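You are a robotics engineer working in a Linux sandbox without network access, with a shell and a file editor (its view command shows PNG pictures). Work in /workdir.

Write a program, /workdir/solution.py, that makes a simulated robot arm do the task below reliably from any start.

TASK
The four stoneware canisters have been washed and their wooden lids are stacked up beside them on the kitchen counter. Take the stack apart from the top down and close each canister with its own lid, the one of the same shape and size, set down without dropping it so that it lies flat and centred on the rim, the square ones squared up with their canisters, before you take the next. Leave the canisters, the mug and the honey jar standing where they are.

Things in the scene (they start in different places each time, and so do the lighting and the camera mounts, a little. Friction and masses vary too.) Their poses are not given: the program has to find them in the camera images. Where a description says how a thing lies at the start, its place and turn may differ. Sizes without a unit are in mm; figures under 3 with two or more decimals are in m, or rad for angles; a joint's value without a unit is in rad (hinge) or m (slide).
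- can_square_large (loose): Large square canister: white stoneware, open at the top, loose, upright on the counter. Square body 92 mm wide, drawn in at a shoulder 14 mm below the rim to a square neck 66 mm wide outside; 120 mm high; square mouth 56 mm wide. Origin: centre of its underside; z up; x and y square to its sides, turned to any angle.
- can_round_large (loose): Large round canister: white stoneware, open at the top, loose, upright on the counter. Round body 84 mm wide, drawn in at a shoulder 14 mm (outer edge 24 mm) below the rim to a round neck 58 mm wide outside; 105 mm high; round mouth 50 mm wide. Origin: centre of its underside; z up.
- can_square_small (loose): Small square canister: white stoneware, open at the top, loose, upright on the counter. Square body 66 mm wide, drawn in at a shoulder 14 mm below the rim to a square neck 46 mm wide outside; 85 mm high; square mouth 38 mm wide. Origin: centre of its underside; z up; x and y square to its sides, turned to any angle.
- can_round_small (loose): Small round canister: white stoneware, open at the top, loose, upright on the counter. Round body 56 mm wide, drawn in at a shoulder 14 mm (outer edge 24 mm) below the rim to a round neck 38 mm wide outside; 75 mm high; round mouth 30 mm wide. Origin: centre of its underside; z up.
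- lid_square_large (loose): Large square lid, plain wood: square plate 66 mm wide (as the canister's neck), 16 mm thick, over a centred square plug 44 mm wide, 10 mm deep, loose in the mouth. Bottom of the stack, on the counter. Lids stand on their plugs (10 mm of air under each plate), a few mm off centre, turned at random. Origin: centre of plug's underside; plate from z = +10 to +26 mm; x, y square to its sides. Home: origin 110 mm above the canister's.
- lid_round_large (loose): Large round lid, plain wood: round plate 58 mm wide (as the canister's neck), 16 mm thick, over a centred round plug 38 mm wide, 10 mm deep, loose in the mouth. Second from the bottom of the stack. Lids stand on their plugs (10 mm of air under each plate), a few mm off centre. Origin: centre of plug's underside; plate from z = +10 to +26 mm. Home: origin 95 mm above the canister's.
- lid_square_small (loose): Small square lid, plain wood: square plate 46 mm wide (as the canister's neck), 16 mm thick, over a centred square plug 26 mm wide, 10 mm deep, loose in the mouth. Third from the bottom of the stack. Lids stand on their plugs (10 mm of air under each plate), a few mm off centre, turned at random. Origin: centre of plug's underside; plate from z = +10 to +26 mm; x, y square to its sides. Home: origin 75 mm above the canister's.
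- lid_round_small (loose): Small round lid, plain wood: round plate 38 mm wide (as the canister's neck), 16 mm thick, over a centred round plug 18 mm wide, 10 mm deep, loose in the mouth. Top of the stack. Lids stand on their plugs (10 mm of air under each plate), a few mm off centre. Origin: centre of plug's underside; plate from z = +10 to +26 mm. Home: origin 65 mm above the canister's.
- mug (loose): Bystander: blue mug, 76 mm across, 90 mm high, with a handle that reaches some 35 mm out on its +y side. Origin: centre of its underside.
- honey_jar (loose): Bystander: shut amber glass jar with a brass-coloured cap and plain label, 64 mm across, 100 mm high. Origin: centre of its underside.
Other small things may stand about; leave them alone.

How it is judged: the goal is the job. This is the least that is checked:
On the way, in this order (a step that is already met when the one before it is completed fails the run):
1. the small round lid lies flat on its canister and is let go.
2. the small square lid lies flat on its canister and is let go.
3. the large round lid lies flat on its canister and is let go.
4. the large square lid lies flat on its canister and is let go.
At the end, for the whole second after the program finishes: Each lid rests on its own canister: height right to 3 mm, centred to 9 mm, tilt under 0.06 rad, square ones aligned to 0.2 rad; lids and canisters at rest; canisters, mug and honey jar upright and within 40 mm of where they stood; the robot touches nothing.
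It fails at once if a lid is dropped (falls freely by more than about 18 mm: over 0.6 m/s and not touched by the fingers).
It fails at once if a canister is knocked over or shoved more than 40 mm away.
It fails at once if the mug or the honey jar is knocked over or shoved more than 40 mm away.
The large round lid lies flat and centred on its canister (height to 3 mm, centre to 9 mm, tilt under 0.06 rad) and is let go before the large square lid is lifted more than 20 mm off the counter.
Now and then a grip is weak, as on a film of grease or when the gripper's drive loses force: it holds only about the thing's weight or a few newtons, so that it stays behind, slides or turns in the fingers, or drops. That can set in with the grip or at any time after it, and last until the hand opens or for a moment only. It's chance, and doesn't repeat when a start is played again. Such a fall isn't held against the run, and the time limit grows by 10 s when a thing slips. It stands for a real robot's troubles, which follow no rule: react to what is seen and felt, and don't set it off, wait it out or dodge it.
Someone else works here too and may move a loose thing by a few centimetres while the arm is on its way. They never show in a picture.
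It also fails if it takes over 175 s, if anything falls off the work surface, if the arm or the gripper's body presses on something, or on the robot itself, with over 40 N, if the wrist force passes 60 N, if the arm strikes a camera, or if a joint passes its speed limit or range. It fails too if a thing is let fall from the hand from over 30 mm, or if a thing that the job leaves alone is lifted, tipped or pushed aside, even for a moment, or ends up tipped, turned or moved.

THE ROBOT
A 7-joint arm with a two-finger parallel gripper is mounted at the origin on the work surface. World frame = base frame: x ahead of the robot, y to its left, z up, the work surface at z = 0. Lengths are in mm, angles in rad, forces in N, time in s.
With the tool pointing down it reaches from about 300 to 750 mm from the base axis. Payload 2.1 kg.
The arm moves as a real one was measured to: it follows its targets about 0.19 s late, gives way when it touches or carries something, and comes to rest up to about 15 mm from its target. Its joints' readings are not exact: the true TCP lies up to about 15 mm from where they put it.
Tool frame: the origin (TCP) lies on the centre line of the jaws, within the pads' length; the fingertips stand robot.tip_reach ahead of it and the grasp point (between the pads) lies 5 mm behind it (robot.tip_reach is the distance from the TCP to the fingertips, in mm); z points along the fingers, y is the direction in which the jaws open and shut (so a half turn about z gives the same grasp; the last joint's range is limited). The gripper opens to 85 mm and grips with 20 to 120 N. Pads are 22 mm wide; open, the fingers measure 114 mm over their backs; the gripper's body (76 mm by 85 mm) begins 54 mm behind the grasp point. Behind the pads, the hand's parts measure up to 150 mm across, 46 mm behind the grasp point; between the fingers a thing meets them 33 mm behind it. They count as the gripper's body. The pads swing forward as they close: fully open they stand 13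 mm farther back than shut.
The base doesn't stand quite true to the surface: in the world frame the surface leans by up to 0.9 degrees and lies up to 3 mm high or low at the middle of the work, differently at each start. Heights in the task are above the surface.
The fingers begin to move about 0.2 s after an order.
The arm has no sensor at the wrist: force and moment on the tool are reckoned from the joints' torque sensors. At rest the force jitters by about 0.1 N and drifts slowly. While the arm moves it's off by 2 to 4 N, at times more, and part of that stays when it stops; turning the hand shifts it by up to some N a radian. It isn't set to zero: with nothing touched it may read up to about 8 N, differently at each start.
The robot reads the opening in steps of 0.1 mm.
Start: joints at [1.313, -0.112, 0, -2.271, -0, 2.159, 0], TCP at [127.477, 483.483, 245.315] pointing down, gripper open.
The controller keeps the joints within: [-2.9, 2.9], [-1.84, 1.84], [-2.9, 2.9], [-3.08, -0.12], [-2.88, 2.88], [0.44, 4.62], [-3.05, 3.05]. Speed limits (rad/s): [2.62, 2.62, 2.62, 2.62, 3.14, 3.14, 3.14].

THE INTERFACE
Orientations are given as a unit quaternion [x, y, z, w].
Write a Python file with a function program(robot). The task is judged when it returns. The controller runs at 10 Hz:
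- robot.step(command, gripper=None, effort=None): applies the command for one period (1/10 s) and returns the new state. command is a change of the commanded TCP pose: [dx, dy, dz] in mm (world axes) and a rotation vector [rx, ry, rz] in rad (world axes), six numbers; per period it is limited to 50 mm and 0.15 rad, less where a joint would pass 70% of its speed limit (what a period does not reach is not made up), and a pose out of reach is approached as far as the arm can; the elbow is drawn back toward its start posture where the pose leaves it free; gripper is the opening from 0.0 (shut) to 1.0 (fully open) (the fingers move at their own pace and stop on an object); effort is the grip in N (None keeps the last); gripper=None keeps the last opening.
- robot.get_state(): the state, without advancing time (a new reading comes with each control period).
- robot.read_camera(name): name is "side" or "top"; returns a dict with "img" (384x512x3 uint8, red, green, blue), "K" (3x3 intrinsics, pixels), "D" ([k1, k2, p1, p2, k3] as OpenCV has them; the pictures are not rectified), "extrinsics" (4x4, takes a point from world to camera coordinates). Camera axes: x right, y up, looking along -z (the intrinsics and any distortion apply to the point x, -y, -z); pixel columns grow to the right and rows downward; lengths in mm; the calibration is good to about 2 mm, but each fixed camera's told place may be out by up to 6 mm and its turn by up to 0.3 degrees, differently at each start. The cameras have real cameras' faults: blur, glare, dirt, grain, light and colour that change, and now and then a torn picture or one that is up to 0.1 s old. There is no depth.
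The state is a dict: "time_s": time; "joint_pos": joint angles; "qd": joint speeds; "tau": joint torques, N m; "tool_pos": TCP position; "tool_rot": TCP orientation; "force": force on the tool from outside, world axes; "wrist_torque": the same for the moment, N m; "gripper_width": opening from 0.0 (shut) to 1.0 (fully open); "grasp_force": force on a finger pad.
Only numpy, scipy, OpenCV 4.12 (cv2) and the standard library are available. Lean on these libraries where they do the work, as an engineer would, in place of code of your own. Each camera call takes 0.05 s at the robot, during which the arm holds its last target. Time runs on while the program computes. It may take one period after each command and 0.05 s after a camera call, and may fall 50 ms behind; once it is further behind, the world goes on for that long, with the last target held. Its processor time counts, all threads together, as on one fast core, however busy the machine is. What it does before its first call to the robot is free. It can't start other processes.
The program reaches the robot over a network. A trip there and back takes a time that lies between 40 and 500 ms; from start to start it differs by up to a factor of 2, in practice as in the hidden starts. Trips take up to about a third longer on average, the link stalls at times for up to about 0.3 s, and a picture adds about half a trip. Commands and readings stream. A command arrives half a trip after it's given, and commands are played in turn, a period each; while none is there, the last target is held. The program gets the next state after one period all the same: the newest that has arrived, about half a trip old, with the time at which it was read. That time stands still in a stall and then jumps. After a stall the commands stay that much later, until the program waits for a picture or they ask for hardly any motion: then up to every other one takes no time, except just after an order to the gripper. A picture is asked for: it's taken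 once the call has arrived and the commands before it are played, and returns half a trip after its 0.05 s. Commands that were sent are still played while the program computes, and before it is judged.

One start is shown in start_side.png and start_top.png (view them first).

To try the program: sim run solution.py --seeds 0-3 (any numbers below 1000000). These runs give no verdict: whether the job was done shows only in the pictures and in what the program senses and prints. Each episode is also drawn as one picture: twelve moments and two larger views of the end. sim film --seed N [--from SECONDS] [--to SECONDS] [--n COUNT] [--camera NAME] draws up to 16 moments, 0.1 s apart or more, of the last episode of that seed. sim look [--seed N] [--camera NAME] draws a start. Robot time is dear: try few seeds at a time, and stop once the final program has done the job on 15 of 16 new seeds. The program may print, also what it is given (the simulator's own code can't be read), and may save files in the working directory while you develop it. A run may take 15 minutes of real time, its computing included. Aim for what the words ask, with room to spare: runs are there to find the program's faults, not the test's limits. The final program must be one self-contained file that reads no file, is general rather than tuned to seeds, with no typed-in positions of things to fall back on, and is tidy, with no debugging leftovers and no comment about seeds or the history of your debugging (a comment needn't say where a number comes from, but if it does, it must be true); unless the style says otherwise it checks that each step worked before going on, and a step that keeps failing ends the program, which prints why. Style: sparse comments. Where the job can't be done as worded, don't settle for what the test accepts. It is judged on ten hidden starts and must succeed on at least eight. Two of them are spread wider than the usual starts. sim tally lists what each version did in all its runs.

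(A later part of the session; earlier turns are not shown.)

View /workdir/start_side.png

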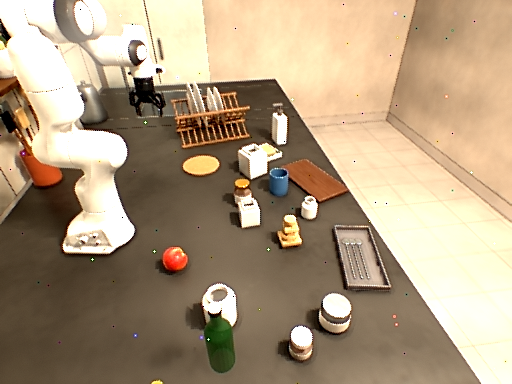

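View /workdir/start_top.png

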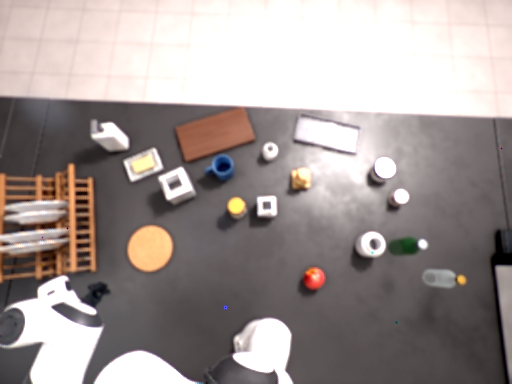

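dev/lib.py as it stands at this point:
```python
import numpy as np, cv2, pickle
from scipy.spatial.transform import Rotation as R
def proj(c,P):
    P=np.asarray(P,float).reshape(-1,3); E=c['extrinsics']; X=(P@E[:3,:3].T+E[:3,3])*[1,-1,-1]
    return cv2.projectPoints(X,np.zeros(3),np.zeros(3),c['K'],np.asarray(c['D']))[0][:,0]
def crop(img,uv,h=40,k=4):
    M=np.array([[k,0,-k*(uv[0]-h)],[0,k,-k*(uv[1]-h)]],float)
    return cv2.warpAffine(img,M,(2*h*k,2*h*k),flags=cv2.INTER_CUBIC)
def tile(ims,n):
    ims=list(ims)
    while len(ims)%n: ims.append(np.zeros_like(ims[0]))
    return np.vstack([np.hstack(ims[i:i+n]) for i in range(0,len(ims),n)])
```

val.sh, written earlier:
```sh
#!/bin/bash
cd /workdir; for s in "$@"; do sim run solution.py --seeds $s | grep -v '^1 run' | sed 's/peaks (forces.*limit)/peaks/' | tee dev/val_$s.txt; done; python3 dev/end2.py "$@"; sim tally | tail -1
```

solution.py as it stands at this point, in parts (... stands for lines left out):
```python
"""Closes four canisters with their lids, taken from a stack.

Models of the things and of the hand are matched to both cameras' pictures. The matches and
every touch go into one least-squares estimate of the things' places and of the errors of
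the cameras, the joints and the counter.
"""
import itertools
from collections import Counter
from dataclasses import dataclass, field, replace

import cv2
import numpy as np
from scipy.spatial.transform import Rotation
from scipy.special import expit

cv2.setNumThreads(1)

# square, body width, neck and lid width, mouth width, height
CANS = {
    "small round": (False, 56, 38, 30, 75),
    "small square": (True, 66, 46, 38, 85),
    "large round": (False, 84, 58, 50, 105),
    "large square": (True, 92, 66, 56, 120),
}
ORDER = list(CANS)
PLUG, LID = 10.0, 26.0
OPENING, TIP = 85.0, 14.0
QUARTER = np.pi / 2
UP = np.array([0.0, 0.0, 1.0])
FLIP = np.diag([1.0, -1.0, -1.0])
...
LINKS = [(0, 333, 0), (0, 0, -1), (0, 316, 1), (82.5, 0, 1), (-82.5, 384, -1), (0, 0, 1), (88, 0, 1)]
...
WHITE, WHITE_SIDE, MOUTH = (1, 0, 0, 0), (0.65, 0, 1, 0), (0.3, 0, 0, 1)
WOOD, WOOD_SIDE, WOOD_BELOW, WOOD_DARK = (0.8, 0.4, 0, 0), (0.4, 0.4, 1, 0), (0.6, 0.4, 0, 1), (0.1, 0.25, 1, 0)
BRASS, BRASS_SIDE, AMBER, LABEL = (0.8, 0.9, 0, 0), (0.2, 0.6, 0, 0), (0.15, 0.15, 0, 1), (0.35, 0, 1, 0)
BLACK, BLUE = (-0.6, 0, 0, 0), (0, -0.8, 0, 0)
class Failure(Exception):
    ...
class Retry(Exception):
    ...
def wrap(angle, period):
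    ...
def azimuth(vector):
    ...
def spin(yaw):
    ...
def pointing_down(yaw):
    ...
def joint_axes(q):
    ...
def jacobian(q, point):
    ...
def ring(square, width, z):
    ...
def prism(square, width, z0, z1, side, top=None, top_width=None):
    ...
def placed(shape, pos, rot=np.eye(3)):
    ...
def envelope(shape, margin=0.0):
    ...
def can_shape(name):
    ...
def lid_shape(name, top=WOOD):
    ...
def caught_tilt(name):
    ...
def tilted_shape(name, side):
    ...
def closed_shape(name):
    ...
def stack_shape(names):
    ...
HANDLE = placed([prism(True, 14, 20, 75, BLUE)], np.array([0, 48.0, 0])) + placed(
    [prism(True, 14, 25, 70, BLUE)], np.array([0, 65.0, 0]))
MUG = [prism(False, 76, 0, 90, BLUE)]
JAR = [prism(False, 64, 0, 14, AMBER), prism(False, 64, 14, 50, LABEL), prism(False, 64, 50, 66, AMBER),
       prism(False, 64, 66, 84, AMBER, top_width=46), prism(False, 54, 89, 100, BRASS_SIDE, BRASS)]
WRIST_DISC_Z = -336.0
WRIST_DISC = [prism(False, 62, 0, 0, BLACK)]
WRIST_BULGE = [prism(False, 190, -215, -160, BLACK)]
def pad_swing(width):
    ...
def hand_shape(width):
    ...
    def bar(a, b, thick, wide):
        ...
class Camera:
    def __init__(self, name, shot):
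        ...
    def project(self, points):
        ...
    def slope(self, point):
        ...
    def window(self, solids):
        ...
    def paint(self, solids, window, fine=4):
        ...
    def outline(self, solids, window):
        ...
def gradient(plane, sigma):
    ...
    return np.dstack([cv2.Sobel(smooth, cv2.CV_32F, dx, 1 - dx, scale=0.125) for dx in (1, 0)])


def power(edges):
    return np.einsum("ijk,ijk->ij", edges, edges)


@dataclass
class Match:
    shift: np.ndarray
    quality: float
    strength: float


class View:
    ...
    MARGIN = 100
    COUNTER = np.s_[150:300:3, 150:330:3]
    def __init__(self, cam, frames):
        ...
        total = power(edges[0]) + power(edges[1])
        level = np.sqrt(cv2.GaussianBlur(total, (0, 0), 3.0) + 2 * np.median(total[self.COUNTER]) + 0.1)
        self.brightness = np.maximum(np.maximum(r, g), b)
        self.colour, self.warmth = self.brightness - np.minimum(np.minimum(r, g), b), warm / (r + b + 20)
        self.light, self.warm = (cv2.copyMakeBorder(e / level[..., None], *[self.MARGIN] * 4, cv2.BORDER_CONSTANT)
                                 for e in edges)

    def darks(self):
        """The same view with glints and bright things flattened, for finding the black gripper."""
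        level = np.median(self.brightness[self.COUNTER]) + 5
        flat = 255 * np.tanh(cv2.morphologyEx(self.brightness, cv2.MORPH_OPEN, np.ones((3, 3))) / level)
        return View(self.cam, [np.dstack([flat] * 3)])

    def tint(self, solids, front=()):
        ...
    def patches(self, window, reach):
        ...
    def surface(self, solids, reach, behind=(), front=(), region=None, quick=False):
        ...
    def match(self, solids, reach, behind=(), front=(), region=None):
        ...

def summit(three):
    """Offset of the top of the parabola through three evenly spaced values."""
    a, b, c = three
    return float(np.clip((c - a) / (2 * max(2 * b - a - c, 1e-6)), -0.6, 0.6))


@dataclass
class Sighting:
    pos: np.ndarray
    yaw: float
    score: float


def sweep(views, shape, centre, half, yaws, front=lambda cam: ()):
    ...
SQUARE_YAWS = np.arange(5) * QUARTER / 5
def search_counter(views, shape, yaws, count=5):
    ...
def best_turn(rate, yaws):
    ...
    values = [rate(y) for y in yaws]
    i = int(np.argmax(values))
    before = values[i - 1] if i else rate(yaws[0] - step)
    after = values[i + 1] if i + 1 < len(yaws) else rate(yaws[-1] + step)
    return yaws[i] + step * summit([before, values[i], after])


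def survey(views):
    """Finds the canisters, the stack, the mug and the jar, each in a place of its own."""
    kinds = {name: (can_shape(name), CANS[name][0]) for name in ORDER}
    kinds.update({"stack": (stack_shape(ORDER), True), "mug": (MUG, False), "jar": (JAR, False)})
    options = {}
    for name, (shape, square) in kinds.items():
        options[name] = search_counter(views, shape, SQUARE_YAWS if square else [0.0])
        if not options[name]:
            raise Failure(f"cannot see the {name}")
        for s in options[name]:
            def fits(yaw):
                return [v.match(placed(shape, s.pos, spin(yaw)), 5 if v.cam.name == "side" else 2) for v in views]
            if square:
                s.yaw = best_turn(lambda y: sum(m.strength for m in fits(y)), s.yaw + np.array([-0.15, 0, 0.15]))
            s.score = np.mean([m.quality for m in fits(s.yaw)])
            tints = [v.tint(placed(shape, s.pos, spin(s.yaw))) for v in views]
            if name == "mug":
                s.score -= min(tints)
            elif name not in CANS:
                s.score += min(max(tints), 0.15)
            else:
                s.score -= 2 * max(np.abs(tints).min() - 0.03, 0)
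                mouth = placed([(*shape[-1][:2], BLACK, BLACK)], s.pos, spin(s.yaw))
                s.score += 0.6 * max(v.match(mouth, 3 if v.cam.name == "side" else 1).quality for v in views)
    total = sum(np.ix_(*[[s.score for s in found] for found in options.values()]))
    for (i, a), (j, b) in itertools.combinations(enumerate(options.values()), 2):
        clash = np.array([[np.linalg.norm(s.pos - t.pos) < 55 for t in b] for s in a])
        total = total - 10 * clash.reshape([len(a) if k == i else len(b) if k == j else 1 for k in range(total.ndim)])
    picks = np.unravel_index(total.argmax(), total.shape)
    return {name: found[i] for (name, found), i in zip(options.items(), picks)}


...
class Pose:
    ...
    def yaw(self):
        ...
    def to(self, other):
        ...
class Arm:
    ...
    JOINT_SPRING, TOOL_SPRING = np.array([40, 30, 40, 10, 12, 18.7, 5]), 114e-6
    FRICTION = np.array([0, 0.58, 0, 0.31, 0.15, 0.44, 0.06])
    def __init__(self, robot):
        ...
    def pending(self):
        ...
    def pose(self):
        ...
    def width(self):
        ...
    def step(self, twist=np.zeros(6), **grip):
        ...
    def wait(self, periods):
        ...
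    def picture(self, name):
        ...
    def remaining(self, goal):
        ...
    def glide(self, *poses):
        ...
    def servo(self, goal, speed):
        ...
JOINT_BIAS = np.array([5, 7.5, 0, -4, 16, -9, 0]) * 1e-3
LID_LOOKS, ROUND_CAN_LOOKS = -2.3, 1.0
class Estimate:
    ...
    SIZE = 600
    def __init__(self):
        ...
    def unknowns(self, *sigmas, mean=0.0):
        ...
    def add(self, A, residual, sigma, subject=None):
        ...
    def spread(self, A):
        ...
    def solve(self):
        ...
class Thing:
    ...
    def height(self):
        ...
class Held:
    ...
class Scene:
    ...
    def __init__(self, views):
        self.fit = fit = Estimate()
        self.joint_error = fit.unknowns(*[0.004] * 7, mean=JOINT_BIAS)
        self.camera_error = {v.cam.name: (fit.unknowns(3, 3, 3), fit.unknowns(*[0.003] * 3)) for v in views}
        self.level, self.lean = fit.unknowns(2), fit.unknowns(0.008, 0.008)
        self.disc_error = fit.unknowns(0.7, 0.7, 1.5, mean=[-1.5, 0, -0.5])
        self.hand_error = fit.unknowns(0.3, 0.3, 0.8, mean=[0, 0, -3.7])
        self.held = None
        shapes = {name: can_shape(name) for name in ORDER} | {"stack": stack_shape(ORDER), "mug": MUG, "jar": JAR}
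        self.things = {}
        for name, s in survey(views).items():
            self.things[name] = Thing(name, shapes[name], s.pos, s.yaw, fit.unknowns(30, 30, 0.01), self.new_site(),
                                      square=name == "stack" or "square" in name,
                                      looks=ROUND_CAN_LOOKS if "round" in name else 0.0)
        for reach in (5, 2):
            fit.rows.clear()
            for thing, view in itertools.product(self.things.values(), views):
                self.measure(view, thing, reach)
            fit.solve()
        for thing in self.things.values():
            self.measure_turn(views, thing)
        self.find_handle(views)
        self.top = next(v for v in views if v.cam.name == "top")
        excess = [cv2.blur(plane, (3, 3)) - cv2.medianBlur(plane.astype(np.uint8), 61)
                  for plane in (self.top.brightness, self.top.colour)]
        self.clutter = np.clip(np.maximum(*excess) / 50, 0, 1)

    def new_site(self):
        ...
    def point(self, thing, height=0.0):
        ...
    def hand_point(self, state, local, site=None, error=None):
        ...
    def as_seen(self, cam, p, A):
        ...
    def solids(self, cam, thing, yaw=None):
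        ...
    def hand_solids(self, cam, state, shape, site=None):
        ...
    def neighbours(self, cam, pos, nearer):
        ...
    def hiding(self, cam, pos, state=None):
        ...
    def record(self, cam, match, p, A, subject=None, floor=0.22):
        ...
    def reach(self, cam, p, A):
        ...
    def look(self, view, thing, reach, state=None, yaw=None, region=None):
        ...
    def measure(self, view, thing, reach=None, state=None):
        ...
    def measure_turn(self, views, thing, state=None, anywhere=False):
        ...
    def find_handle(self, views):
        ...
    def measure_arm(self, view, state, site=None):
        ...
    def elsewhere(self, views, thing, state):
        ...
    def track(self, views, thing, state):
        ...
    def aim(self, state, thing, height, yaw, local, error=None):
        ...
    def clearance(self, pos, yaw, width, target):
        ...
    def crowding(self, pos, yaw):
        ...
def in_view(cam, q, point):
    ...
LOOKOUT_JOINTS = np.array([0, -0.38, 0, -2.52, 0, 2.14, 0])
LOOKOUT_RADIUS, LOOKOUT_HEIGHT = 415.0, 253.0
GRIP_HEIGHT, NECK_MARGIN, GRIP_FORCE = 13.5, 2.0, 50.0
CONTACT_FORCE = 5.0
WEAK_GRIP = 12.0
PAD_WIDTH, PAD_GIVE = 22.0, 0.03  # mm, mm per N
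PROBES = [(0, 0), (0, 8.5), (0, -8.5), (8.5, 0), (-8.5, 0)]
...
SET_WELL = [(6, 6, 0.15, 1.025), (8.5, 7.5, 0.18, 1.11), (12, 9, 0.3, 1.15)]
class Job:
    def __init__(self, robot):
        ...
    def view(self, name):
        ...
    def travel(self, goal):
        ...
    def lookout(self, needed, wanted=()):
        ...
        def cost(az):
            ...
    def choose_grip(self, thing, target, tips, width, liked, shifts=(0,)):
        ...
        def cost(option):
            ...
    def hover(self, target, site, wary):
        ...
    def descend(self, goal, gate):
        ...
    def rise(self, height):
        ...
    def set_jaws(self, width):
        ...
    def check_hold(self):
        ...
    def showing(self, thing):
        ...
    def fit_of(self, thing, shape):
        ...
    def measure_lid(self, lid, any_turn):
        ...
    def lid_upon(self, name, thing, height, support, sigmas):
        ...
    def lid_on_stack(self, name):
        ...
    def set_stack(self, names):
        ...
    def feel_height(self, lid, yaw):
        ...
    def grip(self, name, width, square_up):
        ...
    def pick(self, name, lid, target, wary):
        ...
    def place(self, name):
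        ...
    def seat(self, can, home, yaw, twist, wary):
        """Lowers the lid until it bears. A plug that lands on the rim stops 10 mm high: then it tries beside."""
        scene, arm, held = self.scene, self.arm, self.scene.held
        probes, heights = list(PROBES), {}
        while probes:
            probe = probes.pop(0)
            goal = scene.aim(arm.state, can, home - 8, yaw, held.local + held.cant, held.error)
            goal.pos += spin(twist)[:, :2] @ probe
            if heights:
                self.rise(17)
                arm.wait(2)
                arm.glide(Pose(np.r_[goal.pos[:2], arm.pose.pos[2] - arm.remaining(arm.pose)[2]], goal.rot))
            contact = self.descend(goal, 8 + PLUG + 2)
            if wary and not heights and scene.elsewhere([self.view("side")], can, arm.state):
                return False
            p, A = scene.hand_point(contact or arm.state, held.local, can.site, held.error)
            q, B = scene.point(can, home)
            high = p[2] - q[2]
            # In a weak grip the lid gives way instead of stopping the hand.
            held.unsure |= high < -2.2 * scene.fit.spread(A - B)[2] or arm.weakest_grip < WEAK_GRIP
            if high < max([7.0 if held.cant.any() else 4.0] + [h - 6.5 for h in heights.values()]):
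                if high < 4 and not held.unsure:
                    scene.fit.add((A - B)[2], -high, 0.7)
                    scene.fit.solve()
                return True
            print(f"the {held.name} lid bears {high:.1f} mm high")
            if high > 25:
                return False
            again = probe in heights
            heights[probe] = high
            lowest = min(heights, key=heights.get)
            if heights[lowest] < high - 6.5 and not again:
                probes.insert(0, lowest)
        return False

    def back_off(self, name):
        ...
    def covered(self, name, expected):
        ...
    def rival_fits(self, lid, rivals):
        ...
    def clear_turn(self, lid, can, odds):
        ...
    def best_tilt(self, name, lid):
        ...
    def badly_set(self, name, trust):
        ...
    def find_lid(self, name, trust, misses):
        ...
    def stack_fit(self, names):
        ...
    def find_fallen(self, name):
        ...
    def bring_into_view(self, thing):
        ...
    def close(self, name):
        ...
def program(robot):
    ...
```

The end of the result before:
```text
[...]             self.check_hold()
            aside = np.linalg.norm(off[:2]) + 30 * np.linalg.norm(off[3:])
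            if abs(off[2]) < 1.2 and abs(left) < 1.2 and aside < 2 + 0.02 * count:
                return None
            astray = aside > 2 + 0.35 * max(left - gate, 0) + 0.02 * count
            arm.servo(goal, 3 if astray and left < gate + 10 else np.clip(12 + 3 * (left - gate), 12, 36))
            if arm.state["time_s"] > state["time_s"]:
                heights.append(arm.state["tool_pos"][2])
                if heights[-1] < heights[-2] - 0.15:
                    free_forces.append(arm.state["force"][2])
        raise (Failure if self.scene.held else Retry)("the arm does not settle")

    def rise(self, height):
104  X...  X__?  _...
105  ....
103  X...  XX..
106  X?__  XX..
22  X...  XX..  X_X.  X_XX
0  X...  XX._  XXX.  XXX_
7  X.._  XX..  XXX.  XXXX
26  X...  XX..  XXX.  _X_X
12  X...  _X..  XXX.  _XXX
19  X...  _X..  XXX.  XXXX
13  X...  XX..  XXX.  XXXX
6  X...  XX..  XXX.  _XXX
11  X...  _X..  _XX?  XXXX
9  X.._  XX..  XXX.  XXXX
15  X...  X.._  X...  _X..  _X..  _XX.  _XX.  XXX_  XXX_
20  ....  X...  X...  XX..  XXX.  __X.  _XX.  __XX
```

```bash
cd /workdir && python3 - <<'E'
import pickle,numpy as np
np.set_printoptions(precision=1,suppress=True,linewidth=200)
free=[];halt=[]
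for seed in '104 103 106 22 13 6 11 9 15 20'.split():
    L=pickle.load(open(f'data/run{seed}.pkl','rb'));C=L['calls']
    for a,b in zip(C,C[1:]):
        if b[0]!='descend': continue
        S=[a[2]]+[s for s,k in L['steps'] if a[2]['time_s']<s['time_s']<=b[2]['time_s']]
        H=[S[0]['tool_pos'][2]];F=[S[0]['force'][2]];P=[];Q=[];t=S[0]['time_s'];zend=S[-1]['tool_pos'][2]
        for s in S[1:]:
            if s['time_s']<=t: continue
            t=s['time_s'];H.append(s['tool_pos'][2])
            if H[-1]<H[-2]-.15: F.append(s['force'][2])
            if not b[1] or H[-1]>zend+1.5:
                P.append(s['force'][2]-np.median(F[-15:]))
                if len(H)>10 and H[-4]-H[-1]<.4: Q.append(P[-1])
        if P: free.append(max(P))
        if Q: halt.append(max(Q))
print(len(free),np.sort(free)[-12:],len(halt),np.sort(halt)[-12:])
E
```

```text
92 [2.  2.1 2.1 2.1 2.2 2.2 2.2 2.3 2.3 2.4 2.5 2.7] 37 [0.5 0.6 0.6 0.7 0.7 0.7 0.9 1.  1.  1.3 1.5 2.1]
```

```bash
cd /workdir && awk 'length>120{print FILENAME": "FNR}' solution.py; dev/val.sh 107 108 109 110
```

View /workdir/dev/a.png

```text
seed 107: ran (85.42 s, 4.09 s of it while the program computed)
  peaks: {'wrist_N': 10.84, 'joint_speed': 0.66}
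  printed:
    found small round at (634, -149), small square at (390, 185), large round at (664, 131), large square at (348, -376), stack at (521, -95), mug at (491, 325), jar at (676, 6)
    the small round lid looks 0.3 mm off centre, 0.2 mm high, turned 0.00 rad, with tilt odds of 0.93
    the small square lid looks 1.0 mm off centre, -2.3 mm high, turned 0.00 rad, with tilt odds of 1.02
    the large round lid looks 1.5 mm off centre, -0.2 mm high, turned 0.00 rad, with tilt odds of 0.96
    the large square lid looks 1.3 mm off centre, -0.2 mm high, turned 0.00 rad, with tilt odds of 0.88
    all four canisters are closed
seed 107 drawn, picture: /workdir/pics/film_68_107.png
seed 108: ran (82.14 s, 3.95 s of it while the program computed)
  peaks: {'wrist_N': 8.99, 'joint_speed': 0.52}
  printed:
    found small round at (700, 104), small square at (381, -361), large round at (345, 265), large square at (449, 51), stack at (560, -215), mug at (456, -122), jar at (578, 173)
    the small round lid looks 0.7 mm off centre, 0.1 mm high, turned 0.00 rad, with tilt odds of 0.99
    the small square lid looks 0.6 mm off centre, 0.4 mm high, turned 0.00 rad, with tilt odds of 0.89
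    the large round lid looks 1.1 mm off centre, -0.8 mm high, turned 0.00 rad, with tilt odds of 1.06
    the large square lid looks 0.8 mm off centre, 0.8 mm high, turned 0.00 rad, with tilt odds of 0.91
    all four canisters are closed
seed 108 drawn, picture: /workdir/pics/film_69_108.png
seed 109: ran (89.47 s, 3.91 s of it while the program computed)
  peaks: {'wrist_N': 9.7, 'joint_speed': 0.51}
  printed:
    found small round at (682, -137), small square at (578, 280), large round at (560, 226), large square at (432, -72), stack at (533, 24), mug at (631, -221), jar at (667, 176)
    the small round lid looks 1.3 mm off centre, -0.0 mm high, turned 0.00 rad, with tilt odds of 0.97
    the small square lid bears 29.5 mm high
    the small square lid has not found its canister; looking again
    the small square lid bears 28.8 mm high
    the small square lid has not found its canister; looking again
    the small square lid bears 18.0 mm high
    the small square lid bears 17.9 mm high
    the small square lid bears 27.5 mm high
    the small square lid has not found its canister; looking again
    the small square lid bears 17.8 mm high
    the small square lid bears 17.7 mm high
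    the small square lid bears 27.5 mm high
    the small square lid has not found its canister; looking again
    stopped: the small square lid does not go into its canister
seed 109 drawn, picture: /workdir/pics/film_70_109.png
seed 110: ran (89.53 s, 3.9 s of it while the program computed)
  peaks: {'wrist_N': 10.7, 'joint_speed': 0.5}
  printed:
    found small round at (423, -48), small square at (590, 286), large round at (575, -84), large square at (369, -200), stack at (399, 218), mug at (432, 328), jar at (608, -185)
    the grip on the small round lid is weak
    the small round lid looks 1.2 mm off centre, 0.2 mm high, turned 0.00 rad, with tilt odds of 0.99
    the small square lid looks 2.6 mm off centre, -0.8 mm high, turned 0.00 rad, with tilt odds of 0.96
    the grip on the large round lid is weak
    the large round lid looks 1.5 mm off centre, 0.1 mm high, turned 0.00 rad, with tilt odds of 0.94
    the large square lid looks 1.0 mm off centre, -0.8 mm high, turned 0.00 rad, with tilt odds of 0.92
    all four canisters are closed
seed 110 drawn, picture: /workdir/pics/film_71_110.png
version 23, solution.py as it stands: 4 runs, on seeds 107-110; peak wrist force 11 N, highest fall 0 mm, largest shift of a thing to be left alone 0 mm
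```

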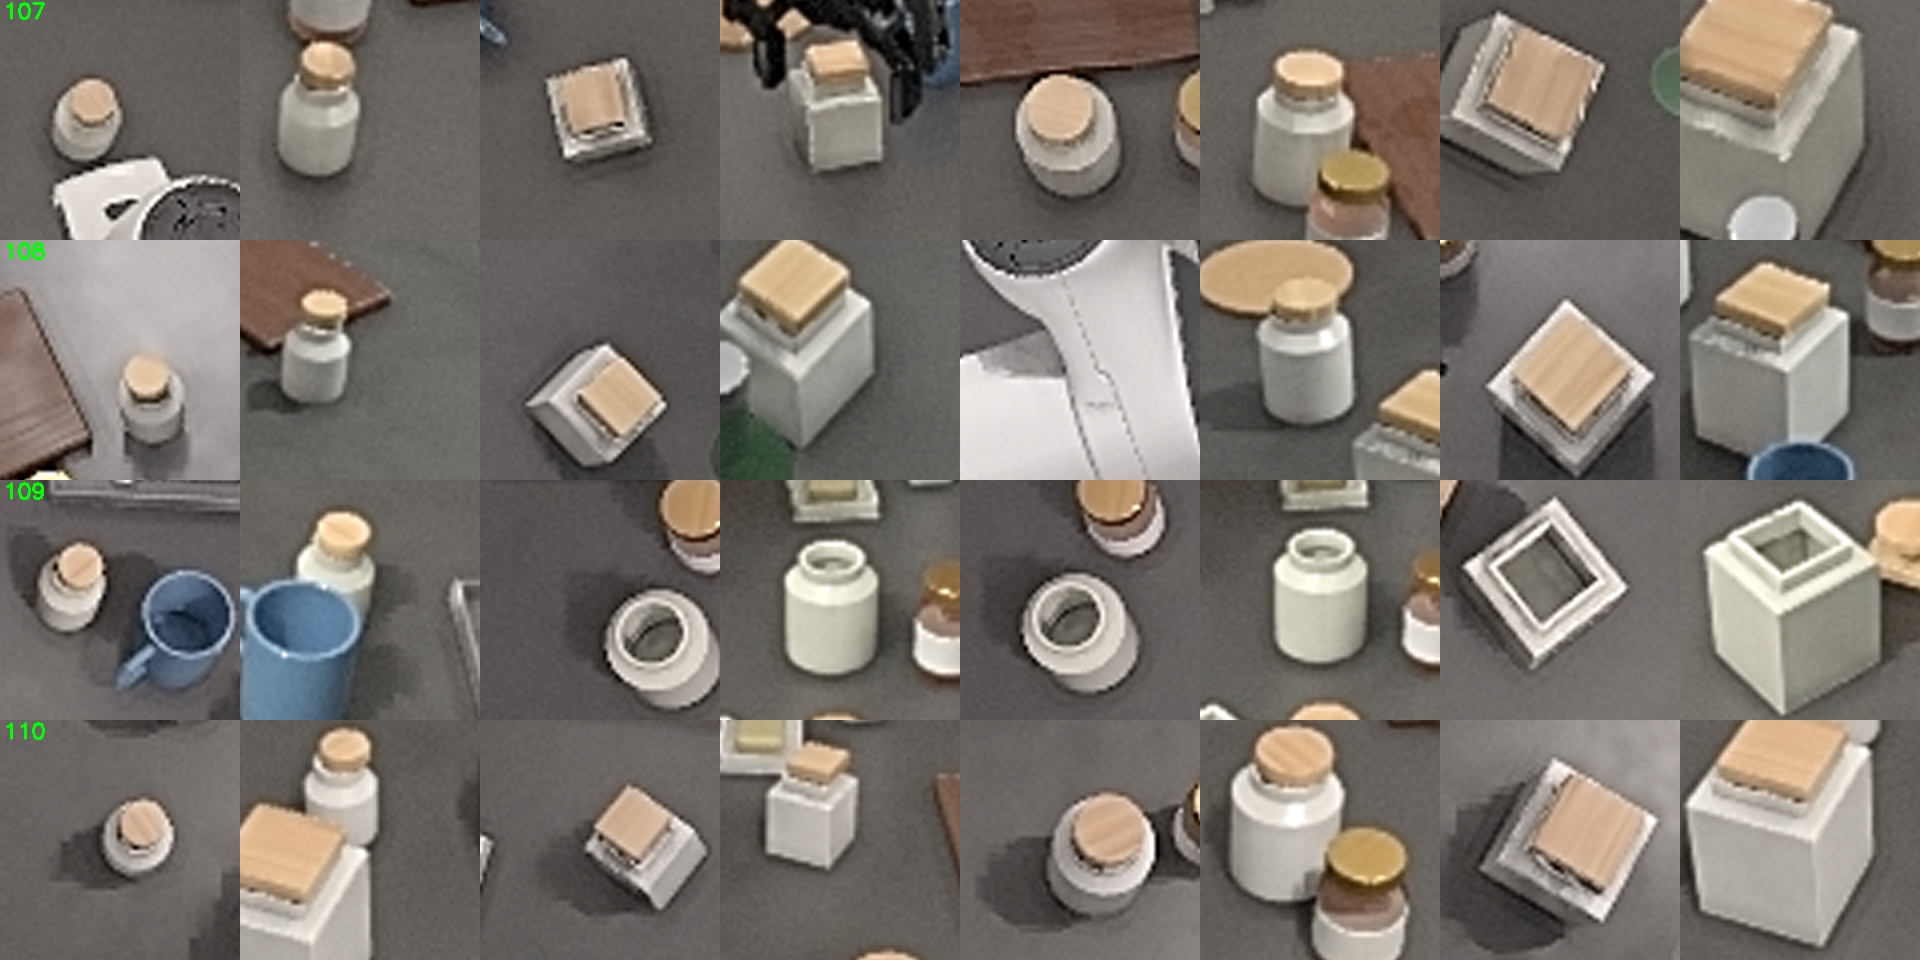

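```bash
cd /workdir && cat dev/grab.py dev/t5.py; (cat solution.py dev/tail.py; cat <<E
def _h(patch):
    def stop(s,*a): raise Failure('enough')
    patch(Job,'close',before=stop)
HOOK=_h
E
) > dev/injected.py; sim run dev/injected.py --seeds 109; mv data/last_* data/run109.pkl; python3 - <<'E'
import pickle,numpy as np,cv2
L=pickle.load(open('data/run109.pkl','rb'))
cv2.imwrite('dev/a.png',np.hstack([cv2.resize(np.mean([d['img'] for cc,d,s in L['pics'] if cc==c],0).astype(np.uint8)[...,::-1],None,fx=1.9,fy=1.9) for c in('top','side')]))
E
```

View /workdir/dev/a.png

```text
import numpy as np, pickle, time, os
def program(robot):
    s=robot.get_state(); pass
    out={'state':s,'side':[],'top':[]}
    for i in range(4):
        for c in ('side','top'):
            out[c].append(robot.read_camera(c))
        pass
    for c in ('side','top'):
        print(c,np.linalg.inv(out[c][0]["extrinsics"])[:3,3].round())
    n=len(os.listdir('/workdir/data'))
    pickle.dump(out,open('/workdir/data/g_%d.pkl'%(time.time()*1000),'wb'))
import sys,time; sys.path.insert(0,'dev');sys.path.insert(0,'.')
from lib import *; from solution import *
np.set_printoptions(precision=1,suppress=True,linewidth=200)
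res={};ims=[]
for s in range(32):
    d=pickle.load(open(f'data/s{s}.pkl','rb'))
    t=time.process_time()
    views=[View(Camera(c,d[c][0]),[x['img'] for x in d[c][:3]]) for c in ('side','top')]
    sc=Scene(views);t=time.process_time()-t
    job=Job.__new__(Job);job.scene=sc;job.views=views;job.stacked=list(ORDER)
    class A: state=d['state'];pose=Pose(d['state']['tool_pos'],R.from_quat(d['state']['tool_rot']).as_matrix())
    job.arm=A
    job.stack=sc.things['stack'];lid=job.lid_on_stack(ORDER[0])
    o=''
    for n,th in list(sc.things.items())[:5]:
        for v in views:
            m=sc.look(v,th,2);res.setdefault((n,v.cam.name),[]).append([*m.shift,m.quality])
    st=sc.things['stack'];p=sc.point(st,13.5)[0]
    print(s,'%.1fs'%t,'lid off',sc.point(lid)[0]-sc.point(st)[0],{k:round(v,2) for k,v in lid.quality.items()},'lean',sc.lean@sc.fit.x*1000,'clear',np.array([sc.clearance(p,st.yaw+k*QUARTER,85,st) for k in (0,1)]),'crowd',np.array([sc.crowding(p,st.yaw+k*QUARTER) for k in (0,1)])*100)
    im=cv2.resize(d['top'][0]['img'][100:310,100:440,::-1].astype(np.uint8),None,fx=2,fy=2)
    for th in sc.things.values():
        for a,b,_,_ in sc.solids(views[1].cam,th):
            cv2.polylines(im,[((views[1].cam.project(b)-[100,100]+.25)*2*16).astype(np.int32)],True,(0,200,0),1,shift=4)
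    ims.append(im[20:340,60:560])
cv2.imwrite('dev/a.png',tile(ims[:16],4))
np.set_printoptions(precision=2)
for k,v in res.items(): print(k,np.mean(v,0),np.std(v,0))
seed 109: ran (7.57 s, 2.58 s of it while the program computed)
  peaks (forces smoothed over 0.04 s; joint_speed as a share of its limit): {'wrist_N': 0.04, 'joint_speed': 0.0}
  printed:
    found small round at (682, -137), small square at (578, 280), large round at (560, 226), large square at (432, -72), stack at (533, 24), mug at (631, -221), jar at (667, 176)
       6.1 frames {'side': 1, 'top': 2} {'small round': [678, -131], 'small square': [571, 248], 'large round': [560, 225], 'large square': [430, -66], 'stack': [533, 30], 'mug': [626, -216], 'jar': [665, 185]}
    stopped: enough
       6.1 joints [ 5.   7.5  0.  -4.  16.  -9.   0. ] disc [-1.5  0.  -0.5] hand [ 0.   0.  -3.7] lean [  0.8 -11.9] n 70
1 run
```

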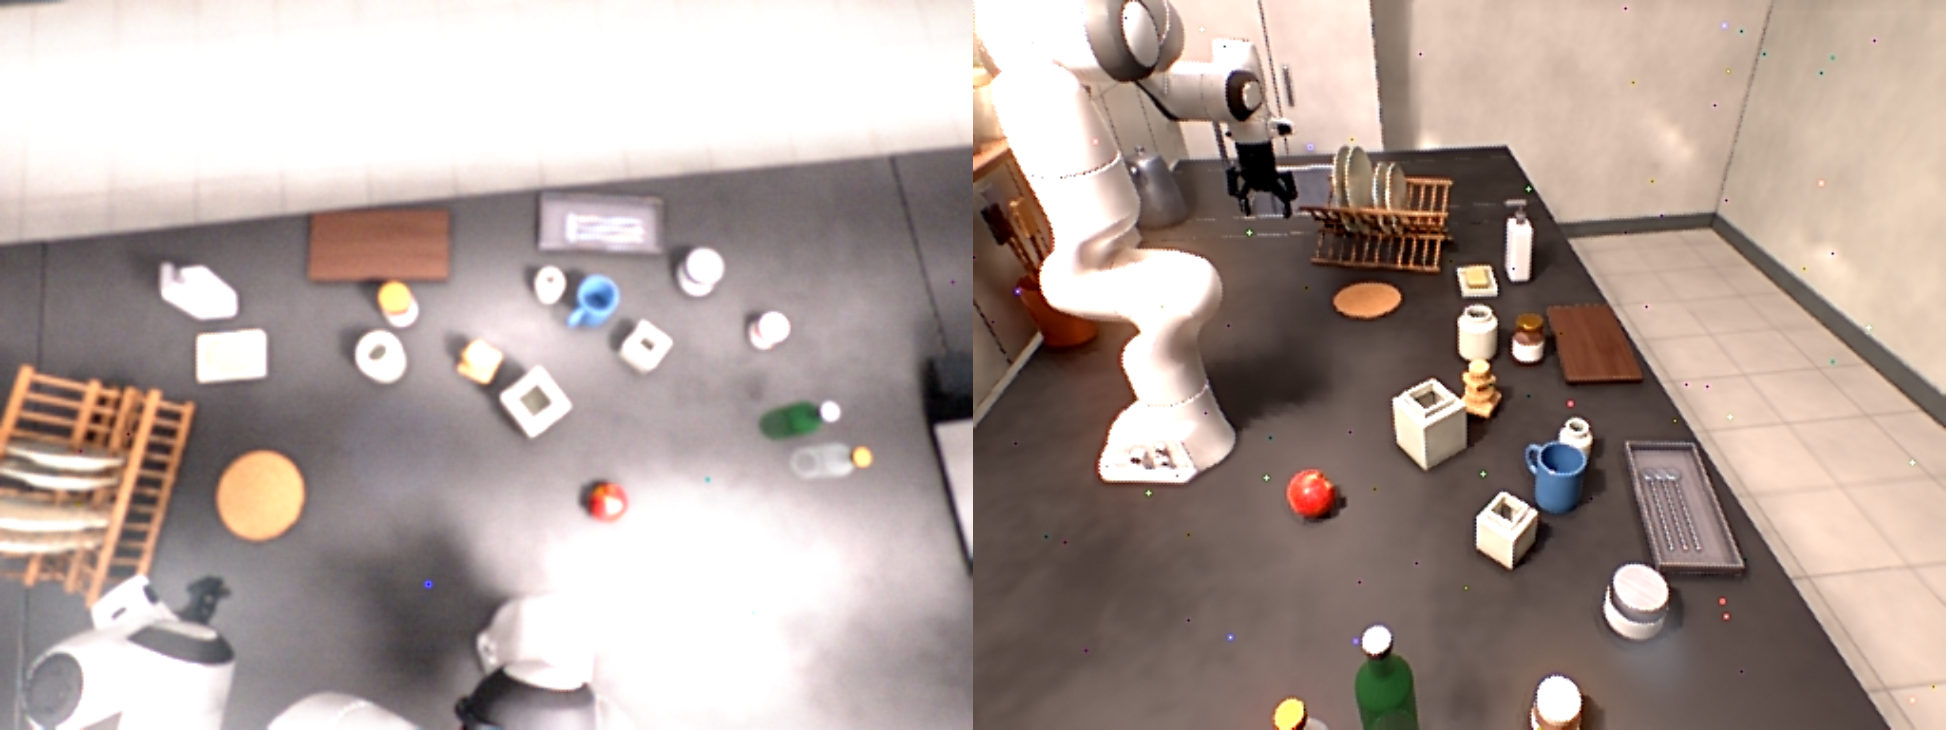

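```bash
cd /workdir && cat > dev/t16.py <<'E'
import sys; sys.path.insert(0,'dev');sys.path.insert(0,'.')
from lib import *; from solution import *
np.set_printoptions(precision=2,suppress=True,linewidth=200)
L=pickle.load(open('data/run109.pkl','rb'));P=L['pics']
views=[View(Camera(c,[d for cc,d,s in P if cc==c][0]),[d['img'] for cc,d,s in P if cc==c]) for c in('side','top')]
for name in ORDER:
    shape=can_shape(name);sq=CANS[name][0]
    for s in search_counter(views,shape,SQUARE_YAWS if sq else [0.],7):
        so=placed(shape,s.pos,spin(s.yaw));M=[v.match(so,5 if v.cam.name=='side' else 2) for v in views]
        mouth=placed([(*shape[-1][:2],BLACK,BLACK)],s.pos,spin(s.yaw))
        print(name,s.pos[:2],'%.2f'%s.score,[('%.2f'%m.quality,m.shift) for m in M],'tint',np.array([v.tint(so) for v in views]),'mouth',np.array([v.match(mouth,3 if v.cam.name=='side' else 1).quality for v in views]))
E
python3 dev/t16.py
```

```text
small round [ 682. -137.] 0.42 [('0.48', array([-1.8 , -3.91])), ('0.73', array([ 0.81, -0.19]))] tint [-0.2 -0. ] mouth [0.49 0.6 ]
small round [536. 212.] 0.22 [('0.39', array([ 2.56, -4.09])), ('0.33', array([ 2.47, -0.03]))] tint [0. 0.] mouth [0. 0.]
small round [658. 170.] 0.22 [('0.33', array([ 0.34, -5.05])), ('0.49', array([-1.41, -1.67]))] tint [0.1  0.07] mouth [0.23 0.  ]
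small round [578. 489.] 0.21 [('0.34', array([ 1.51, -2.86])), ('0.35', array([-0.2 , -1.06]))] tint [ 0.03 -0.  ] mouth [0.19 0.  ]
small round [545. 268.] 0.17 [('0.40', array([1.93, 3.15])), ('0.00', array([-1.92, -2.6 ]))] tint [-0.03  0.01] mouth [0. 0.]
small round [402. -69.] 0.17 [('0.00', array([-2.34, -5.6 ])), ('0.24', array([ 0.75, -0.52]))] tint [-0.03  0.01] mouth [0.03 0.  ]
small round [ 527. -304.] 0.15 [('0.00', array([-5.6 , -5.36])), ('0.44', array([1.09, 0.17]))] tint [0.01 0.01] mouth [0. 0.]
small square [563. 227.] 0.35 [('0.51', array([-0.83, -4.06])), ('0.63', array([2.02, 0.11]))] tint [-0.02  0.01] mouth [0. 0.]
small square [ 527. -313.] 0.28 [('0.00', array([-2.48, -5.6 ])), ('0.62', array([ 0.55, -0.02]))] tint [0.03 0.  ] mouth [0.19 0.25]
small square [578. 280.] 0.22 [('0.49', array([-2.33,  3.02])), ('0.16', array([ 0.81, -2.27]))] tint [-0.01  0.  ] mouth [0.48 0.  ]
small square [596. 495.] 0.22 [('0.34', array([ 0.74, -1.31])), ('0.30', array([-0.13,  0.13]))] tint [ 0.05 -0.  ] mouth [0.23 0.  ]
small square [342. 438.] 0.13 [('0.23', array([-3.1 , -1.05])), ('0.14', array([-0.12,  1.28]))] tint [0.26 0.19] mouth [0.   0.01]
small square [ 554. -474.] 0.11 [('0.00', array([-5.6,  5.6])), ('0.00', array([-0.17,  2.6 ]))] tint [-0. -0.] mouth [0. 0.]
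small square [432. -71.] 0.11 [('0.17', array([-4.44, -2.72])), ('0.30', array([1.23, 1.57]))] tint [-0.01  0.02] mouth [0.04 0.82]
large round [560. 226.] 0.42 [('0.51', array([-0.12, -1.47])), ('0.73', array([ 2.13, -0.34]))] tint [-0.01  0.  ] mouth [0.5  0.28]
large round [590. 501.] 0.18 [('0.30', array([ 2.13, -2.92])), ('0.33', array([ 0.09, -1.1 ]))] tint [ 0.05 -0.01] mouth [0.23 0.  ]
large round [ 524. -313.] 0.16 [('0.07', array([-1.73, -0.69])), ('0.40', array([ 0.65, -0.97]))] tint [0.02 0.  ] mouth [0.15 0.  ]
large round [435. -71.] 0.15 [('0.00', array([-3.87, -5.6 ])), ('0.43', array([0.91, 1.26]))] tint [-0.01  0.02] mouth [0.16 0.65]
large round [575. 358.] 0.10 [('0.21', array([ 1.99, -3.25])), ('0.12', array([ 0.32, -0.98]))] tint [ 0.01 -0.  ] mouth [0.28 0.  ]
large round [ 628. -227.] 0.09 [('0.00', array([-1.88, -5.6 ])), ('0.23', array([-0.17,  0.05]))] tint [-0.32 -0.27] mouth [0.42 0.  ]
large round [ 557. -465.] 0.09 [('0.00', array([-5.32,  5.6 ])), ('0.00', array([0.73, 2.6 ]))] tint [-0.01 -0.  ] mouth [0. 0.]
large square [432. -72.] 0.48 [('0.48', array([-1.1 , -3.95])), ('0.54', array([ 0.66, -0.06]))] tint [-0.    0.01] mouth [0.25 0.5 ]
large square [581. 510.] 0.18 [('0.26', array([ 4.22, -0.81])), ('0.40', array([-0.05,  0.61]))] tint [ 0.05 -0.  ] mouth [0. 0.]
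large square [446. -39.] 0.16 [('0.51', array([-4.27,  2.83])), ('0.00', array([-2., -2.]))] tint [0.02 0.02] mouth [0.07 0.  ]
large square [572. 390.] 0.09 [('0.15', array([2.6 , 3.13])), ('0.07', array([-1.31,  0.11]))] tint [ 0.03 -0.  ] mouth [0.   0.16]
large square [563. 346.] 0.09 [('0.15', array([ 2.52, -2.6 ])), ('0.13', array([-0.51, -0.07]))] tint [ 0.03 -0.  ] mouth [0. 0.]
large square [548. 212.] 0.07 [('0.10', array([-1.41,  0.24])), ('0.22', array([0.64, 0.02]))] tint [0.02 0.01] mouth [0.21 0.  ]
large square [333. 456.] 0.07 [('0.11', array([ 0.53, -0.39])), ('0.16', array([0.06, 0.1 ]))] tint [0.24 0.21] mouth [0. 0.]
```

```bash
cd /workdir && cp solution.py dev/sol_v23.py && cat > dev/p28.py <<'E'
s=open('solution.py').read()
def rep(a,b):
    global s
    assert s.count(a)==1,(s.count(a),a); s=s.replace(a,b)
def between(a,b,new):
    global s
    i=s.index(a);j=s.index(b,i);s=s[:i]+new+s[j:]
between('def survey(views):','''    total = sum(np.ix_''','''def disagreement(side, top, candidates):
    """By how many pixels the side camera sees things displaced from where the top camera has them."""
    shifts, weights = [], []
    for shape, s in candidates:
        above = top.match(placed(shape, s.pos, spin(s.yaw)), 3)
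        s.pos = s.pos + np.r_[np.linalg.solve(top.cam.slope(s.pos)[:, :2], above.shift), 0] * (above.quality > 0)
        beside = side.match(placed(shape, s.pos, spin(s.yaw)), 10)
        shifts.append(beside.shift)
        weights.append((above.quality * beside.quality) ** 2 + 1e-6)
    votes = np.exp(-cdist(shifts, shifts, "sqeuclidean") / 8) * weights
    return np.average(shifts, 0, votes[votes.sum(1).argmax()])


def survey(views):
    """Finds the canisters, the stack, the mug and the jar, each in a place of its own."""
    kinds = {name: (can_shape(name), CANS[name][0], CANS[name][1]) for name in ORDER}
    kinds.update({"stack": (stack_shape(ORDER), True, 66), "mug": (MUG, False, 76), "jar": (JAR, False, 64)})
    options = {}
    for name, (shape, square, _) in kinds.items():
        options[name] = search_counter(views, shape, SQUARE_YAWS if square else [0.0])
        if not options[name]:
            raise Failure(f"cannot see the {name}")
    offset = disagreement(*views, [(kinds[name][0], s) for name, found in options.items() for s in found])
    views = [views[0].displaced(offset), views[1]]
    for name, (shape, square, _) in kinds.items():
        for s in options[name]:
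            def fits(yaw):
                return [v.match(placed(shape, s.pos, spin(yaw)), 4 if v.cam.name == "side" else 2) for v in views]
            if square:
                s.yaw = best_turn(lambda y: sum(m.strength for m in fits(y)), s.yaw + np.array([-0.15, 0, 0.15]))
            s.score = np.mean([m.quality for m in fits(s.yaw)])
            tints = [v.tint(placed(shape, s.pos, spin(s.yaw))) for v in views]
            if name == "mug":
                s.score -= min(tints)
            elif name not in CANS:
                s.score += min(max(tints), 0.15)
            else:
                s.score -= 2 * max(np.abs(tints).min() - 0.03, 0)
                mouth = placed([(*shape[-1][:2], BLACK, BLACK)], s.pos, spin(s.yaw))
                s.score += 0.6 * max(v.match(mouth, 3 if v.cam.name == "side" else 1).quality for v in views)
''')
between('''    for (i, a), (j, b) in itertools.combinations(enumerate(options.values())''','''@dataclass
class Pose''','''    for (i, a), (j, b) in itertools.combinations(enumerate(options), 2):
        clash = cdist([s.pos for s in options[a]], [s.pos for s in options[b]]) < (kinds[a][2] + kinds[b][2]) / 2
        total = total - 10 * np.expand_dims(clash, [k for k in range(total.ndim) if k not in (i, j)])
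    picks = np.unravel_index(total.argmax(), total.shape)
    return {name: found[i] for (name, found), i in zip(options.items(), picks)}, offset


''')
rep("from scipy.spatial.transform","from scipy.spatial.distance import cdist\nfrom scipy.spatial.transform")
rep("import itertools\n","import copy\nimport itertools\n")
rep('''    def darks(self):''','''    def displaced(self, pixels):
        """The same view, with every model drawn that many pixels aside."""
        view = copy.copy(self)
        view.cam = copy.deepcopy(self.cam)
        view.cam.K[:2, 2] += pixels
        return view

    def darks(self):''')
rep('''        for name, s in survey(views).items():
''','''        sightings, offset = survey(views)
        side, middle = views[0].cam, np.array([520.0, 0, 50])
        swing = side.slope(middle) @ np.cross(middle - side.pos, np.eye(3))
        fit.x += np.linalg.pinv(swing) @ offset @ self.camera_error["side"][1]
        for name, s in sightings.items():
''')
rep("for reach in (5, 2):","for reach in (4, 2):")
rep("+ [h - 6.5 for h in heights.values()]):","+ [min(h - 6.5, 13) for h in heights.values()]):")
open('solution.py','w').write(s)
E
python3 dev/p28.py; awk 'length>120{print FILENAME": "FNR}' solution.py; cat > dev/t17.py <<'E'
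import sys,time,glob,os; sys.path.insert(0,'dev');sys.path.insert(0,'.')
from lib import *; import solution as S, sol_v23 as O
np.set_printoptions(precision=1,suppress=True,linewidth=200)
def shots(k):
    if os.path.exists(f'data/s{k}.pkl'):
        d=pickle.load(open(f'data/s{k}.pkl','rb'));return {c:d[c][:3] for c in('side','top')}
    P=pickle.load(open(f'data/run{k}.pkl','rb'))['pics'];return {c:[d for cc,d,s in P if cc==c][:3] for c in('side','top')}
def one(k):
    d=shots(k);mk=lambda M:[M.View(M.Camera(c,d[c][0]),[x['img'] for x in d[c]]) for c in('side','top')]
    views=mk(S);keep={};sv=S.survey
    def spy(v): keep['r']=sv(v);return keep['r']
    S.survey=spy;t=time.process_time();sc=S.Scene(views);t=time.process_time()-t;S.survey=sv;old=O.Scene(mk(O))
    im=cv2.resize(np.mean([x['img'] for x in d['top']],0)[90:310,90:450,::-1].astype(np.uint8),None,fx=1.33,fy=1.33)
    for n,th in sc.things.items():
        u=(views[1].cam.project(sc.point(th,50)[0])[0]-90)*1.33;cv2.putText(im,{'stack':'k','mug':'m','jar':'j'}.get(n) or (n[6] if n[0]=='s' else n[6].upper()),(int(u[0])+8,int(u[1])-8),0,.55,(0,0,255),2)
    cv2.putText(im,str(k),(3,18),0,.7,(0,200,0),2)
    return '%3s %.1fs off %s moved %s score %s minq %s'%(k,t,keep['r'][1],np.array([np.linalg.norm(sc.point(sc.things[n])[0]-old.point(old.things[n])[0]) for n in sc.things]),np.array([s.score*100 for s in keep['r'][0].values()]).astype(int),np.array([min(t.quality.values())*100 for t in sc.things.values()]).astype(int)),im
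from multiprocessing import Pool
out=Pool(8).map(one,sys.argv[1:])
for o,_ in out: print(o)
ims=[i for _,i in out]
for j in range(0,len(ims),20): cv2.imwrite('dev/ov%d.png'%(j//20),tile(ims[j:j+20],4))
E
python3 dev/t17.py 109 103 104 105 106 $(seq 0 31)
```

```text
109 3.2s off [-1.1 -4.1] moved [  0.8 554.8   0.7   0.5   0.3   1.2   0.7] score [94 90 90 87 58 64 72] minq [70 53 65 58 47 25 53]
103 3.0s off [-2.6 -0.8] moved [0.1 0.2 0.1 0.  0.2 0.2 0.1] score [103  71  75  69  62  52  68] minq [70 66 61 48 43 13 52]
104 3.2s off [-0.5 -0.2] moved [0.1 0.1 0.1 0.3 0.1 0.1 0.1] score [ 67 103 102  90  69  68  66] minq [64 69 72 72 34 27 41]
105 2.9s off [-2.4  1.1] moved [0.5 0.5 0.3 2.9 0.4 0.6 0.5] score [103  79  83  50  43  64  26] minq [51 36 53 23  4 27 21]
106 3.1s off [-0.2  0.8] moved [0.  0.1 0.2 0.1 0.1 0.  0. ] score [106  95  97  80  76  73  69] minq [48 36 44 37 43  0 30]
  0 3.0s off [-2.3  0.4] moved [0.2 0.4 0.2 0.5 1.3 0.2 0.3] score [111  94  85  91  50  77  75] minq [58 57 52 42 31 10 46]
  1 3.2s off [1.7 2.2] moved [0.  0.1 0.1 0.1 0.1 0.1 0.1] score [67 79 71 62 68 75 71] minq [69 65 47 50 40 33 51]
  2 2.9s off [-1.5 -0.2] moved [0.2 0.3 0.2 0.3 0.3 0.3 7.4] score [90 84 97 64 57 62 48] minq [25 29 29 19 10  3 32]
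  3 3.1s off [-0.3  1.3] moved [0.1 0.1 0.2 0.1 0.1 0.1 0.1] score [53 88 90 97 68 52 56] minq [30 24 32 54 33  0 28]
  4 3.0s off [-0.  -0.8] moved [0.3 0.3 0.7 0.7 4.6 0.6 0.5] score [101  91  87  70  64  63  74] minq [54 55 48 48 29 11 39]
  5 3.2s off [0.5 0.7] moved [0.1 0.1 0.2 0.1 0.1 0.2 0.1] score [82 92 80 67 56 55 55] minq [22 53 39 57 19 11 23]
  6 2.9s off [ 0.2 -1.5] moved [0.3 0.1 0.2 0.2 0.2 1.  0.1] score [53 76 80 54 54 49 55] minq [32 40 49 36 29  0 22]
  7 3.1s off [-1.6 -1. ] moved [0.1 0.1 0.2 0.2 2.5 0.3 0.2] score [89 95 94 89 60 77 76] minq [64 46 51 49 36 27 43]
  8 2.9s off [-0.5  0.6] moved [0.1 0.  0.1 0.1 0.1 0.1 0. ] score [114 113  82  83  75  77  69] minq [79 74 54 64 51 31 53]
  9 3.1s off [-3.8  0.2] moved [0.2 0.1 0.2 0.2 0.4 1.8 0.2] score [68 95 72 47 45 51 62] minq [49 57 50 40 24 13 44]
 10 2.9s off [-1.1 -2.4] moved [0.1 0.  0.1 0.  0.  0.1 0.1] score [109  86  65  84  58  67  73] minq [61 65 60 55 36 17 51]
 11 2.9s off [ 1.3 -1.1] moved [ 0.2  0.2  0.1  0.2  0.1 10.7  0.1] score [77 82 91 70 48 37 54] minq [57 66 68 56 23 16 42]
 12 3.0s off [-2.8 -1.1] moved [0.1 0.  0.1 0.1 0.1 0.1 0.1] score [108  57  94  83  80  80  77] minq [72 37 66 62 64 26 60]
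 13 2.9s off [-2.6  0.7] moved [0.2 0.1 0.1 0.2 0.1 1.7 0.3] score [100 100  98  83  76  70  70] minq [38 45 43 54 40  9 28]
 14 2.9s off [-0.3  1.6] moved [0.3 0.6 1.1 0.5 2.1 1.6 1.4] score [ 99  75 114  95  49  63  52] minq [75 69 64 60 28 22 27]
 15 2.9s off [-0.7  0.6] moved [0.2 0.1 0.1 0.2 0.1 1.3 0.1] score [114  92  97  75  74  71  68] minq [63 48 53 42 47 19 56]
 16 3.0s off [-0.1 -2.1] moved [0.1 0.1 0.2 0.1 0.3 0.2 0.1] score [92 93 94 98 72 69 57] minq [61 64 65 59 71 31 57]
 17 2.9s off [1.1 1. ] moved [0.1 0.1 0.2 0.1 0.7 0.1 0.3] score [107  95  96  92  57  69  47] minq [53 51 56 57 22 19 20]
 18 3.0s off [-1.7 -2.6] moved [0.1 0.1 0.1 0.1 0.3 0.2 0.1] score [68 55 59 67 45 48 46] minq [55 58 58 61 33 20 35]
 19 2.9s off [-0.9  0.1] moved [0.  0.1 0.  0.  0.1 0.1 0. ] score [115  92 108  96  66  81  84] minq [69 59 66 66 45 34 58]
 20 3.0s off [-0.5 -1.1] moved [0.1 0.1 0.1 0.2 0.1 0.2 0.1] score [109  99  93  67  73  53  76] minq [62 63 66 54 51 21 51]
 21 3.1s off [-2.9  2.2] moved [0.1 0.  0.1 0.1 0.1 0.4 0.1] score [90 94 91 99 64 81 68] minq [66 64 47 59 49 26 45]
 22 3.0s off [-1.1 -0.8] moved [0.1 0.  0.1 0.  0.2 0.1 0.1] score [109  91 107  92  56  68  71] minq [66 37 65 37 27 14 46]
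 23 3.0s off [-2.7 -0.7] moved [0.1 0.2 0.1 0.1 0.1 1.8 0.1] score [ 71 101 104  71  72  72  81] minq [68 59 60 29 59 19 57]
 24 3.0s off [0.8 2.7] moved [3.2 2.2 5.7 3.2 0.9 2.9 1.5] score [84 94 85 81 59 71 67] minq [ 5 42 36 33 22  0 29]
 25 3.0s off [ 1.2 -2.3] moved [0.1 0.1 0.1 0.1 0.1 0.2 0.1] score [114 113  88  94  66  83  64] minq [67 68 55 58 46 30 48]
 26 3.1s off [ 1.5 -0.4] moved [0.2 0.1 0.2 0.1 0.1 0.2 0.2] score [120  95  96  77  82  73  82] minq [73 64 72 63 55 32 51]
 27 2.8s off [-3.1 -0.5] moved [0.2 0.1 0.1 0.1 0.1 0.1 0.3] score [113  98 113 100  62  72  65] minq [70 58 56 54 41 27 44]
 28 3.0s off [-0.   0.2] moved [0.2 0.1 0.1 0.1 0.2 0.2 0.1] score [105 108 104 103  77  60  78] minq [56 59 55 53 55 23 50]
 29 2.9s off [-0.6  0. ] moved [0.3 0.2 0.1 0.1 0.1 1.3 0.1] score [90 96 78 90 56 55 50] minq [17 51 24 43 24 11 32]
 30 3.0s off [ 1.2 -0.9] moved [0.  0.2 0.  0.1 0.  0.1 0.1] score [113 102 117  91  81  68  77] minq [65 64 74 60 57 19 55]
 31 3.0s off [-4.6  0. ] moved [0.4 0.8 0.5 0.4 0.5 0.4 0.4] score [100  78  74  74  58  55  61] minq [59 42 53 62 32 24 28]
```

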